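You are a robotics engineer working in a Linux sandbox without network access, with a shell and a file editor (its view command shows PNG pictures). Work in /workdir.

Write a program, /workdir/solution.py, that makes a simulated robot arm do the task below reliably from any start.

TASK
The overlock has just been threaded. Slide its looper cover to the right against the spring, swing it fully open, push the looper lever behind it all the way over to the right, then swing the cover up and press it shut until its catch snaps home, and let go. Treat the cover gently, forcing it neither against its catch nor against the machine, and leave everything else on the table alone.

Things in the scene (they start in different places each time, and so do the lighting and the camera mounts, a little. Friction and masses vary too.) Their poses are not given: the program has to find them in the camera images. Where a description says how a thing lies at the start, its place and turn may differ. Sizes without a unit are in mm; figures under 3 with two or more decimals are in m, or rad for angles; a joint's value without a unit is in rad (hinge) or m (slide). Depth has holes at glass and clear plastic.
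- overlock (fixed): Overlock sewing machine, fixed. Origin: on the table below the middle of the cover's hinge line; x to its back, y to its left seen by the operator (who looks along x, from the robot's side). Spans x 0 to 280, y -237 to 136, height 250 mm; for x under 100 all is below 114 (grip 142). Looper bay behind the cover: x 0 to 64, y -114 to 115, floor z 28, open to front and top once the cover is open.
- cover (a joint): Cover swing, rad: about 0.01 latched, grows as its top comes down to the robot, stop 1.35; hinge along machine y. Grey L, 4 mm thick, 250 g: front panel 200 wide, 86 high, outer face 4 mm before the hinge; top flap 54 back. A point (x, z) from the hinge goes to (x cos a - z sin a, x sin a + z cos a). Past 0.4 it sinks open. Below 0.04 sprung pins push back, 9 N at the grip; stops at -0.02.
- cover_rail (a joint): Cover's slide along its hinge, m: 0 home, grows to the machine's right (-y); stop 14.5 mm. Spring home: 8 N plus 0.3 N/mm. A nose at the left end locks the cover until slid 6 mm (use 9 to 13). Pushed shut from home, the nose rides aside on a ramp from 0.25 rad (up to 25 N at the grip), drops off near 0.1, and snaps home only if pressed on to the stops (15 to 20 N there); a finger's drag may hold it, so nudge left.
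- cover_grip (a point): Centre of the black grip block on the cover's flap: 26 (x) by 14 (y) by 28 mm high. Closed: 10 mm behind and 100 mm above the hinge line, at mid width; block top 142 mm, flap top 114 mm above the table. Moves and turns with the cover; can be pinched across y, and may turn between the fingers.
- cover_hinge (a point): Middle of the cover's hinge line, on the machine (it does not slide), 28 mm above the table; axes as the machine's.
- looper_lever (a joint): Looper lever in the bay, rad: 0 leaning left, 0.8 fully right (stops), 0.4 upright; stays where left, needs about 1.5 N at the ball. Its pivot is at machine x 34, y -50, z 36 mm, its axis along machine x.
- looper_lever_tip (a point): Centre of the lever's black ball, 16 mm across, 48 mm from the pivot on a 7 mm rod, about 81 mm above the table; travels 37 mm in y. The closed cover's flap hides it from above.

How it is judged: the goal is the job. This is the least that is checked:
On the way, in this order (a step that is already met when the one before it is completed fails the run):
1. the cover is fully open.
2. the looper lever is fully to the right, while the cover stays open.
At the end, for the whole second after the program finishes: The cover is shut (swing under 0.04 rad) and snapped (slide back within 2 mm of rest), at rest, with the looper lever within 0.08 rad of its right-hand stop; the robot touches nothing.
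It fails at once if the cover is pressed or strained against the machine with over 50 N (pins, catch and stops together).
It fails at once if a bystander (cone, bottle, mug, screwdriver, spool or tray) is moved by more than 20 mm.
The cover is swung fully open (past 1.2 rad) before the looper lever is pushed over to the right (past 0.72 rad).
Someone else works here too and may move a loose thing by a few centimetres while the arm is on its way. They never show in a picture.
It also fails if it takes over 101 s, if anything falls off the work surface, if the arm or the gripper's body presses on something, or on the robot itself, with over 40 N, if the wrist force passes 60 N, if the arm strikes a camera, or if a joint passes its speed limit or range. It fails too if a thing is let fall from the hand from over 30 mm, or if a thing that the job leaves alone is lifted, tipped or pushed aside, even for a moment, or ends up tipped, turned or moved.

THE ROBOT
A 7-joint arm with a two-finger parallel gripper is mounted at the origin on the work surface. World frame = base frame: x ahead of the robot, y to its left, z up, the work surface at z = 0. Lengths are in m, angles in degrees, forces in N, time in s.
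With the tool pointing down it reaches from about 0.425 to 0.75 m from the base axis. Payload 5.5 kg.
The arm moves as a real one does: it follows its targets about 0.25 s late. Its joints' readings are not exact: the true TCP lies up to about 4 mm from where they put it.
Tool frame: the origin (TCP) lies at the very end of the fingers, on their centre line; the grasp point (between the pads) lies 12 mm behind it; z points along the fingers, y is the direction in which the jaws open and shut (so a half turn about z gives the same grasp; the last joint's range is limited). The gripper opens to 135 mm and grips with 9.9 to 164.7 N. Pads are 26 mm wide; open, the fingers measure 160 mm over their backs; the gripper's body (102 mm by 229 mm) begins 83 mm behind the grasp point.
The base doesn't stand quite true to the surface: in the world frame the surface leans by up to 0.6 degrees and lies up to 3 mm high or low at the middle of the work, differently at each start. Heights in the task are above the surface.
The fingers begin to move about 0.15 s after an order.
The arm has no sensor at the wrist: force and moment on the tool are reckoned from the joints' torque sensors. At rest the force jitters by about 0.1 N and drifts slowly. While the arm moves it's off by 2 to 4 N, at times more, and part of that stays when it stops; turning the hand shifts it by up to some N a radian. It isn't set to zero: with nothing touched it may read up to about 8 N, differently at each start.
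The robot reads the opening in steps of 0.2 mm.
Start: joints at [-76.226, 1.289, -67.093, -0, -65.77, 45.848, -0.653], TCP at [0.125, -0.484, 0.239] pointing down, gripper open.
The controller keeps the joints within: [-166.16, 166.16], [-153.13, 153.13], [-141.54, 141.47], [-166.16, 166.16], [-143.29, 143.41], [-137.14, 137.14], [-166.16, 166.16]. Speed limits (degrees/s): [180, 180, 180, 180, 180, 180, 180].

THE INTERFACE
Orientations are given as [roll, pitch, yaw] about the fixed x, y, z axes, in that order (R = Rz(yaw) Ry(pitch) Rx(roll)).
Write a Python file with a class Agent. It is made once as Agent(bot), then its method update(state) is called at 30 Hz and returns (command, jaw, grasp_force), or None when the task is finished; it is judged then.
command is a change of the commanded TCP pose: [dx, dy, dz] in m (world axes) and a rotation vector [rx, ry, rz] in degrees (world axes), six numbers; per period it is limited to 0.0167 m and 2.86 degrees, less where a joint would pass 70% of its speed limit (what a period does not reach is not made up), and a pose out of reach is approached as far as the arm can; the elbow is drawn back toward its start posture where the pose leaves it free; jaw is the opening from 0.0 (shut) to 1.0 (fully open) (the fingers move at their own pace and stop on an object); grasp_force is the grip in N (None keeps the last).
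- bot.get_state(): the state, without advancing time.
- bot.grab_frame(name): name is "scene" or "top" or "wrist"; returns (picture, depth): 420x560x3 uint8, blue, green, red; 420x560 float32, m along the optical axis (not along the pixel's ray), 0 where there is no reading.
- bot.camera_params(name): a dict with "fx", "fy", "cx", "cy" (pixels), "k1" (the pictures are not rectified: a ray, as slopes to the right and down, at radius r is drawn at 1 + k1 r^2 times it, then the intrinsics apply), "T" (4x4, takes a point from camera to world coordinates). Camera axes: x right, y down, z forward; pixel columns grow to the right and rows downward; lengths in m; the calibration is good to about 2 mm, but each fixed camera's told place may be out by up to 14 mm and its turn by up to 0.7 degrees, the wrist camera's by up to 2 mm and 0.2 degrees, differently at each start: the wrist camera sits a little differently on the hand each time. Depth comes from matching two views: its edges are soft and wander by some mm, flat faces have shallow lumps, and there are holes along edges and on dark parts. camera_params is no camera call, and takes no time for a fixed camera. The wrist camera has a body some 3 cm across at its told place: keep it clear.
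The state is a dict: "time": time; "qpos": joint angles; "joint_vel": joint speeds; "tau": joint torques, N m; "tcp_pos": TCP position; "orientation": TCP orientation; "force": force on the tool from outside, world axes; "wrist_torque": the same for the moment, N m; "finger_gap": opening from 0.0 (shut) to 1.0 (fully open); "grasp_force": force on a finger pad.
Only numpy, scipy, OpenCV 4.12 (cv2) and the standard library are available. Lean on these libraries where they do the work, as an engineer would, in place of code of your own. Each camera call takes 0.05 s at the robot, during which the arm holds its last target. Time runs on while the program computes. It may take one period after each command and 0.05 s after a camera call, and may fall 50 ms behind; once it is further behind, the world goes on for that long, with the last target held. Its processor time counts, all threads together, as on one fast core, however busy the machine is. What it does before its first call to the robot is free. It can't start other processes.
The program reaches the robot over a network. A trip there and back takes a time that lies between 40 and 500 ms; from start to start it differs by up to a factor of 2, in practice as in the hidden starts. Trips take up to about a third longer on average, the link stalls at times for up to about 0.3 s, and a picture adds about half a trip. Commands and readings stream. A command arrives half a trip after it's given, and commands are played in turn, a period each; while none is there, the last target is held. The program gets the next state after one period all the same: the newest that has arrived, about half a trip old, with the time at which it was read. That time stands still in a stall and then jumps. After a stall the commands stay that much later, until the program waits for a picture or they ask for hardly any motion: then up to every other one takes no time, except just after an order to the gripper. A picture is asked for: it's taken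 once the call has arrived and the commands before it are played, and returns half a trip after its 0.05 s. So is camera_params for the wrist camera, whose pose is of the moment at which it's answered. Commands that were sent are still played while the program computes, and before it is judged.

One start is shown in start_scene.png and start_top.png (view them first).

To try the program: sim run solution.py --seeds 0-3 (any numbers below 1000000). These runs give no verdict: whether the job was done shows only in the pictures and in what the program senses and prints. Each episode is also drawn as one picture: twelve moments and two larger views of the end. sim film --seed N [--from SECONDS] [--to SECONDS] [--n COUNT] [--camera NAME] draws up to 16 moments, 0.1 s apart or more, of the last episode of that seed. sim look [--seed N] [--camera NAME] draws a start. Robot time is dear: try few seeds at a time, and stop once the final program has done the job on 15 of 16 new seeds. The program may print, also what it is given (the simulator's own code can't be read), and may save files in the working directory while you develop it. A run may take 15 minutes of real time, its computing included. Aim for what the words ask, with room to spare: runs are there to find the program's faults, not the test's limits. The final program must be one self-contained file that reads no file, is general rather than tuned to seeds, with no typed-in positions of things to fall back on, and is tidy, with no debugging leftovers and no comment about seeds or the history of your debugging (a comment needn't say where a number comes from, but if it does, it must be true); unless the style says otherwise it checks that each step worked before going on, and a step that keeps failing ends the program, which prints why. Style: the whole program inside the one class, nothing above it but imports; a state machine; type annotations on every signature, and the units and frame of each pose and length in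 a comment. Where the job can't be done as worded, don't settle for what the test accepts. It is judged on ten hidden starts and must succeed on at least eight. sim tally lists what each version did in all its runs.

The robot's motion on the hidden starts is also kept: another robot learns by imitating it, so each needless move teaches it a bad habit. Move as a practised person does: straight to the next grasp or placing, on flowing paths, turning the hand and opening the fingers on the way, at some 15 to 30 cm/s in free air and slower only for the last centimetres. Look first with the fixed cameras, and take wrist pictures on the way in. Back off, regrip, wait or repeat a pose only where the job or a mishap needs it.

View /workdir/start_scene.png

View /workdir/start_top.png

```bash
cd /workdir; ls -la; sim --help; sim run --help; sim look --help; sim film --help; nproc; python3 -c "import matplotlib; print(1)"
```

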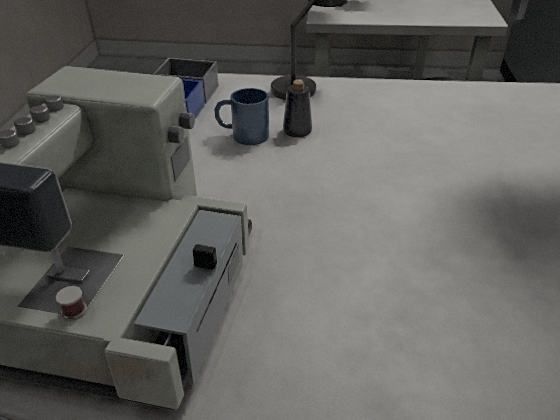

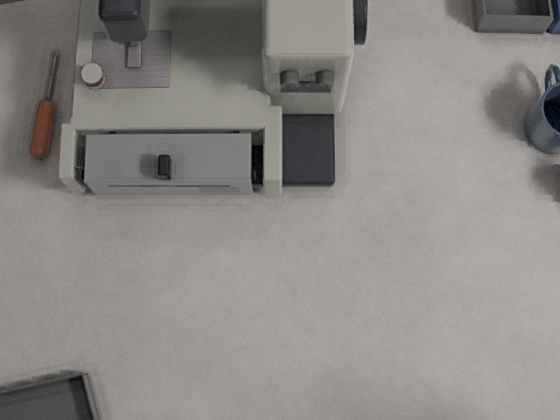

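```text
total 576
drwxr-xr-x  3 agent agent   4096 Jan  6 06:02 .
drwxr-xr-x 23 root  root    4096 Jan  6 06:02 ..
drwxr-xr-x  2 agent agent   4096 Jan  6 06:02 pics
-rw-r--r--  1 agent agent 306576 Jan  1  1970 start_scene.png
-rw-r--r--  1 agent agent 267022 Jan  1  1970 start_top.png
usage: sim [-h] {run,look,film,tally} ...

positional arguments:
  {run,look,film,tally}

options:
  -h, --help            show this help message and exit
usage: sim run [-h] [--seeds SEEDS] [--film] program

positional arguments:
  program

options:
  -h, --help     show this help message and exit
  --seeds SEEDS
  --film
usage: sim look [-h] [--seed SEED] [--camera CAMERA]

options:
  -h, --help       show this help message and exit
  --seed SEED
  --camera CAMERA
usage: sim film [-h] [--seed SEED] [--from START] [--to STOP] [--n N]
                [--camera CAMERA]

options:
  -h, --help       show this help message and exit
  --seed SEED
  --from START
  --to STOP
  --n N
  --camera CAMERA
4
Traceback (most recent call last):
  File "<string>", line 1, in <module>
    import matplotlib; print(1)
    ^^^^^^^^^^^^^^^^^
ModuleNotFoundError: No module named 'matplotlib'
```

```bash
cd /workdir; mkdir -p data; cat > probe.py <<'E'
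import numpy as np, pickle, time, os
class Agent:
    def __init__(s,bot):
        s.bot=bot; d={}
        st=bot.get_state(); print(st)
        for n in ("top","scene","wrist"):
            d[n]=(*bot.grab_frame(n),bot.camera_params(n)); print(n,d[n][2],bot.get_state()['time'])
        d['state']=st
        i=len(os.listdir('data'))
        pickle.dump(d,open(f'data/p{i}.pkl','wb'))
    def update(s,st): return None
E
sim run probe.py --seeds 0-5; ls data pics
```

```text
seed 0: ran (2.13 s)
  peaks (forces smoothed over 0.04 s; joint_speed as a share of its limit): {'wrist_N': 0.04, 'joint_speed': 0.0}
  printed:
    {'time': 0.0, 'qpos': array([-7.62264376e+01,  1.31644931e+00, -6.71259148e+01,  4.31110408e-03,
           -6.57841915e+01,  4.58477547e+01, -6.52818493e-01]), 'joint_vel': array([-0.10534169, -0.04969434, -0.08898039,  0.00183375,  0.07446123,
            0.19215245,  0.02306774]), 'tau': array([ -1.39920457, -42.73931711,  42.80696064,  -3.24137481,
             7.29806507,  -0.83098196,  -0.133645  ]), 'tcp_pos': array([ 0.12451346, -0.48387936,  0.23796471]), 'orientation': array([ 1.79995144e+02, -7.42597692e-02,  1.04427971e+02]), 'force': array([ 2.23010847,  3.0622167 , -5.0511296 ]), 'wrist_torque': array([ 0.5106654 , -0.62549025, -0.1552891 ]), 'grasp_force': 0.0, 'finger_gap': 0.9998890204202427}
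    top {'fx': 973.1644093756629, 'fy': 973.1644093756629, 'cx': 279.66504097003184, 'cy': 198.9676785670683, 'k1': -0.4643927823121442, 'T': array([[-0.01297766, -0.98212545,  0.18777963,  0.37605772],
           [-0.99990584,  0.0135842 ,  0.00194347, -0.05193269],
           [-0.00445957, -0.18773673, -0.98220926,  1.22656117],
           [ 0.        ,  0.        ,  0.        ,  1.        ]])} 0.1667
    scene {'fx': 527.990158197671, 'fy': 527.990158197671, 'cx': 279.584453011617, 'cy': 210.80044059584847, 'k1': 0.0715122938550408, 'T': array([[-0.98904427, -0.10360855,  0.10515087,  0.48891657],
           [-0.14737366,  0.65194934, -0.74380311,  0.51958473],
           [ 0.00851132, -0.75115067, -0.66007593,  0.58732052],
           [ 0.        ,  0.        ,  0.        ,  1.        ]])} 0.4167
    wrist {'fx': 322.7274140146198, 'fy': 322.7274140146198, 'cx': 281.5467291327349, 'cy': 211.43887464021026, 'k1': -0.06015646137804388, 'T': array([[ 9.68426712e-01,  2.38667747e-01,  7.20236786e-02,
             9.72592326e-02],
           [ 2.49298417e-01, -9.27196030e-01, -2.79567202e-01,
            -3.95497964e-01],
           [ 5.63946452e-05,  2.88695736e-01, -9.57420894e-01,
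             4.32495506e-01],
           [ 0.00000000e+00,  0.00000000e+00,  0.00000000e+00,
             1.00000000e+00]])} 0.775
seed 1: ran (2.06 s)
  peaks (forces smoothed over 0.04 s; joint_speed as a share of its limit): {'wrist_N': 0.05, 'joint_speed': 0.0}
  printed:
    {'time': 0.0, 'qpos': array([-7.62265051e+01,  1.31670133e+00, -6.71262410e+01,  3.86286553e-03,
           -6.57839853e+01,  4.58482875e+01, -6.53277406e-01]), 'joint_vel': array([-0.09847677, -0.00025514,  0.12348471,  0.09594651,  0.09329075,
            0.09480396,  0.0300748 ]), 'tau': array([ 7.61754780e-01, -4.17056305e+01,  3.97078880e+01, -1.35231940e+00,
            2.98259147e+00,  8.60206679e-01, -7.27417144e-03]), 'tcp_pos': array([ 0.124508  , -0.48387632,  0.23796018]), 'orientation': array([ 1.79995550e+02, -7.51692971e-02,  1.04428197e+02]), 'force': array([ 0.1178399 , -3.79203272, -1.32604926]), 'wrist_torque': array([-0.20361726, -0.00591867, -0.02162391]), 'grasp_force': 0.0, 'finger_gap': 0.9998890204202427}
    top {'fx': 973.1644093756629, 'fy': 973.1644093756629, 'cx': 279.66504097003184, 'cy': 198.9676785670683, 'k1': -0.4643927823121442, 'T': array([[-0.04175866, -0.98116228,  0.1886181 ,  0.358712  ],
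           [-0.99903652,  0.04355477,  0.00538584, -0.03083383],
           [-0.0134996 , -0.18821146, -0.98203575,  1.24036205],
           [ 0.        ,  0.        ,  0.        ,  1.        ]])} 0.15
    scene {'fx': 527.990158197671, 'fy': 527.990158197671, 'cx': 279.584453011617, 'cy': 210.80044059584847, 'k1': 0.0715122938550408, 'T': array([[-0.98760716, -0.10927241,  0.11265719,  0.49949428],
           [-0.15661012,  0.63919162, -0.75293249,  0.50405994],
           [ 0.01026522, -0.76124477, -0.64838339,  0.53573696],
           [ 0.        ,  0.        ,  0.        ,  1.        ]])} 0.375
    wrist {'fx': 322.7274140146198, 'fy': 322.7274140146198, 'cx': 281.5467291327349, 'cy': 211.43887464021026, 'k1': -0.06015646137804388, 'T': array([[ 9.68428477e-01,  2.38662011e-01,  7.20189507e-02,
             9.72569980e-02],
           [ 2.49291560e-01, -9.27196580e-01, -2.79571495e-01,
            -3.95499748e-01],
           [ 5.26295202e-05,  2.88698714e-01, -9.57419996e-01,
             4.32496112e-01],
           [ 0.00000000e+00,  0.00000000e+00,  0.00000000e+00,
             1.00000000e+00]])} 0.7083
seed 2: ran (2.2 s)
  peaks (forces smoothed over 0.04 s; joint_speed as a share of its limit): {'wrist_N': 0.03, 'joint_speed': 0.0}
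  printed:
    {'time': 0.0, 'qpos': array([-7.62258131e+01,  1.31666026e+00, -6.71260808e+01,  4.34958848e-03,
           -6.57844032e+01,  4.58485851e+01, -6.53110283e-01]), 'joint_vel': array([ 0.05818131,  0.03516359,  0.06672071, -0.06832917,  0.06782544,
            0.03182361,  0.01458402]), 'tau': array([ 4.29168304e-02, -4.27619303e+01,  4.18815760e+01, -1.87564105e+00,
            4.43544422e+00,  1.74692903e-02, -5.65117809e-02]), 'tcp_pos': array([ 0.12451691, -0.48386911,  0.23796108]), 'orientation': array([ 1.79995092e+02, -7.56783434e-02,  1.04428901e+02]), 'force': array([-0.17768291, -0.72745948, -4.56700034]), 'wrist_torque': array([-0.02035758,  0.34330884, -0.05559784]), 'grasp_force': 0.0, 'finger_gap': 0.9998890204202427}
    top {'fx': 973.1644093756629, 'fy': 973.1644093756629, 'cx': 279.66504097003184, 'cy': 198.9676785670683, 'k1': -0.4643927823121442, 'T': array([[ 0.0130114 , -0.98028255,  0.19717207,  0.36468547],
           [-0.99973563, -0.0164921 , -0.01602134, -0.02707294],
           [ 0.01895722, -0.19691149, -0.98023798,  1.2519956 ],
           [ 0.        ,  0.        ,  0.        ,  1.        ]])} 0.25
    scene {'fx': 527.990158197671, 'fy': 527.990158197671, 'cx': 279.584453011617, 'cy': 210.80044059584847, 'k1': 0.0715122938550408, 'T': array([[-0.99312496, -0.05262076,  0.10456516,  0.50456626],
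           [-0.11392369,  0.63983222, -0.76002376,  0.53155586],
           [-0.02691113, -0.76671102, -0.6414281 ,  0.56258704],
           [ 0.        ,  0.        ,  0.        ,  1.        ]])} 0.4917
    wrist {'fx': 322.7274140146198, 'fy': 322.7274140146198, 'cx': 281.5467291327349, 'cy': 211.43887464021026, 'k1': -0.06015646137804388, 'T': array([[ 9.68426338e-01,  2.38668885e-01,  7.20249330e-02,
             9.72592883e-02],
           [ 2.49299868e-01, -9.27195747e-01, -2.79566847e-01,
            -3.95498501e-01],
           [ 5.73039023e-05,  2.88695704e-01, -9.57420904e-01,
             4.32496630e-01],
           [ 0.00000000e+00,  0.00000000e+00,  0.00000000e+00,
             1.00000000e+00]])} 0.8417
seed 3: ran (1.9 s)
  peaks (forces smoothed over 0.04 s; joint_speed as a share of its limit): {'wrist_N': 0.03, 'joint_speed': 0.0}
  printed:
    {'time': 0.0, 'qpos': array([-7.62258479e+01,  1.31667857e+00, -6.71260216e+01,  4.50422237e-03,
           -6.57836280e+01,  4.58481414e+01, -6.53054071e-01]), 'joint_vel': array([ 0.01374413,  0.05812338,  0.00167465, -0.06870694, -0.00701833,
           -0.02837489,  0.01441421]), 'tau': array([ -1.25211709, -39.97352403,  46.63513814,  -2.94821233,
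             4.03452429,  -0.09111467,  -0.05048247]), 'tcp_pos': array([ 0.12452045, -0.48387904,  0.23796271]), 'orientation': array([ 1.79994962e+02, -7.44168773e-02,  1.04428867e+02]), 'force': array([1.71071937, 0.5733718 , 1.29311726]), 'wrist_torque': array([ 0.08783744, -0.11057061, -0.07647026]), 'grasp_force': 0.0, 'finger_gap': 0.9998890204202427}
    top {'fx': 973.1644093756629, 'fy': 973.1644093756629, 'cx': 279.66504097003184, 'cy': 198.9676785670683, 'k1': -0.4643927823121442, 'T': array([[ 0.02345748, -0.98483655,  0.17189159,  0.36658205],
           [-0.99971408, -0.02231027,  0.00860315, -0.03828175],
           [-0.00463775, -0.17204425, -0.98507831,  1.24768652],
           [ 0.        ,  0.        ,  0.        ,  1.        ]])} 0.1333
    scene {'fx': 527.990158197671, 'fy': 527.990158197671, 'cx': 279.584453011617, 'cy': 210.80044059584847, 'k1': 0.0715122938550408, 'T': array([[-0.99050087, -0.07494339,  0.11528879,  0.50182332],
           [-0.13646181,  0.63888917, -0.75709894,  0.52020128],
           [-0.0169172 , -0.76563968, -0.64304719,  0.55972194],
           [ 0.        ,  0.        ,  0.        ,  1.        ]])} 0.3
    wrist {'fx': 322.7274140146198, 'fy': 322.7274140146198, 'cx': 281.5467291327349, 'cy': 211.43887464021026, 'k1': -0.06015646137804388, 'T': array([[ 9.68425217e-01,  2.38671612e-01,  7.20309744e-02,
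             9.72623603e-02],
           [ 2.49304224e-01, -9.27192261e-01, -2.79574525e-01,
            -3.95500065e-01],
           [ 6.00595155e-05,  2.88704646e-01, -9.57418207e-01,
             4.32497820e-01],
           [ 0.00000000e+00,  0.00000000e+00,  0.00000000e+00,
             1.00000000e+00]])} 0.5583
seed 4: ran (1.98 s)
  peaks (forces smoothed over 0.04 s; joint_speed as a share of its limit): {'wrist_N': 0.06, 'joint_speed': 0.0}
  printed:
    {'time': 0.0, 'qpos': array([-7.62264155e+01,  1.31672786e+00, -6.71261587e+01,  4.26455370e-03,
           -6.57838790e+01,  4.58481075e+01, -6.53545584e-01]), 'joint_vel': array([-0.03429625, -0.04990275, -0.03663942,  0.02896432,  0.02231965,
           -0.0453327 , -0.00184903]), 'tau': array([  2.97225081, -53.55191227,  40.39340062,   0.63486193,
             5.98238995,  -0.12725737,  -0.23193158]), 'tcp_pos': array([ 0.12451289, -0.48387797,  0.23796073]), 'orientation': array([ 1.79995180e+02, -7.48228499e-02,  1.04428703e+02]), 'force': array([-4.91564336, -0.93897879, -1.18349963]), 'wrist_torque': array([-0.09011705,  0.79389659, -0.21352766]), 'grasp_force': 0.0, 'finger_gap': 0.9998890204202427}
    top {'fx': 973.1644093756629, 'fy': 973.1644093756629, 'cx': 279.66504097003184, 'cy': 198.9676785670683, 'k1': -0.4643927823121442, 'T': array([[ 0.08847211, -0.97747468,  0.19161402,  0.35843318],
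           [-0.99607319, -0.08745658,  0.01376779, -0.04358838],
           [ 0.00330024, -0.19207966, -0.98137379,  1.24283765],
           [ 0.        ,  0.        ,  0.        ,  1.        ]])} 0.1417
    scene {'fx': 527.990158197671, 'fy': 527.990158197671, 'cx': 279.584453011617, 'cy': 210.80044059584847, 'k1': 0.0715122938550408, 'T': array([[-0.99475904, -0.06793108,  0.07641876,  0.50744685],
           [-0.10217525,  0.63243178, -0.76784781,  0.5454765 ],
           [ 0.00383108, -0.77163166, -0.6360581 ,  0.57009244],
           [ 0.        ,  0.        ,  0.        ,  1.        ]])} 0.3333
    wrist {'fx': 322.7274140146198, 'fy': 322.7274140146198, 'cx': 281.5467291327349, 'cy': 211.43887464021026, 'k1': -0.06015646137804388, 'T': array([[ 9.68428104e-01,  2.38663046e-01,  7.20205410e-02,
             9.72587342e-02],
           [ 2.49293010e-01, -9.27195864e-01, -2.79572574e-01,
            -3.95499512e-01],
           [ 5.35057724e-05,  2.88700155e-01, -9.57419562e-01,
             4.32496120e-01],
           [ 0.00000000e+00,  0.00000000e+00,  0.00000000e+00,
             1.00000000e+00]])} 0.6417
seed 5: ran (2.15 s)
  peaks (forces smoothed over 0.04 s; joint_speed as a share of its limit): {'wrist_N': 0.02, 'joint_speed': 0.0}
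  printed:
    {'time': 0.0, 'qpos': array([-7.62260528e+01,  1.31639218e+00, -6.71262130e+01,  3.91982975e-03,
           -6.57841188e+01,  4.58480042e+01, -6.53620744e-01]), 'joint_vel': array([-0.0453607 , -0.09219174,  0.02244764, -0.00825818,  0.05431418,
           -0.12323099, -0.05715962]), 'tau': array([ -0.27343061, -40.34466366,  38.74275455,  -1.72149862,
             2.33934043,   1.4834909 ,   0.5083629 ]), 'tcp_pos': array([ 0.12451261, -0.48387644,  0.23796287]), 'orientation': array([ 1.79995502e+02, -7.46817693e-02,  1.04429014e+02]), 'force': array([ 0.19154154, -3.41650911, -0.85214682]), 'wrist_torque': array([-0.9203091 , -0.17011714,  0.48681924]), 'grasp_force': 0.0, 'finger_gap': 0.9998890204202427}
    top {'fx': 973.1644093756629, 'fy': 973.1644093756629, 'cx': 279.66504097003184, 'cy': 198.9676785670683, 'k1': -0.4643927823121442, 'T': array([[-0.02139182, -0.98241236,  0.18549487,  0.36277837],
           [-0.99974002,  0.01955526, -0.01172502, -0.03283445],
           [ 0.00789141, -0.18569747, -0.98257528,  1.22778901],
           [ 0.        ,  0.        ,  0.        ,  1.        ]])} 0.1167
    scene {'fx': 527.990158197671, 'fy': 527.990158197671, 'cx': 279.584453011617, 'cy': 210.80044059584847, 'k1': 0.0715122938550408, 'T': array([[-0.97931488, -0.14482576,  0.14130773,  0.49906426],
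           [-0.20106468,  0.61816318, -0.75989952,  0.51083505],
           [ 0.02270179, -0.77259289, -0.63449574,  0.5679389 ],
           [ 0.        ,  0.        ,  0.        ,  1.        ]])} 0.5083
    wrist {'fx': 322.7274140146198, 'fy': 322.7274140146198, 'cx': 281.5467291327349, 'cy': 211.43887464021026, 'k1': -0.06015646137804388, 'T': array([[ 9.68426522e-01,  2.38668543e-01,  7.20235990e-02,
             9.72581972e-02],
           [ 2.49299156e-01, -9.27196463e-01, -2.79565108e-01,
            -3.95498096e-01],
           [ 5.66291302e-05,  2.88693688e-01, -9.57421512e-01,
             4.32496272e-01],
           [ 0.00000000e+00,  0.00000000e+00,  0.00000000e+00,
             1.00000000e+00]])} 0.7917
6 run
data:
p0.pkl
p1.pkl
p2.pkl
p3.pkl
p4.pkl
p5.pkl

pics:
```

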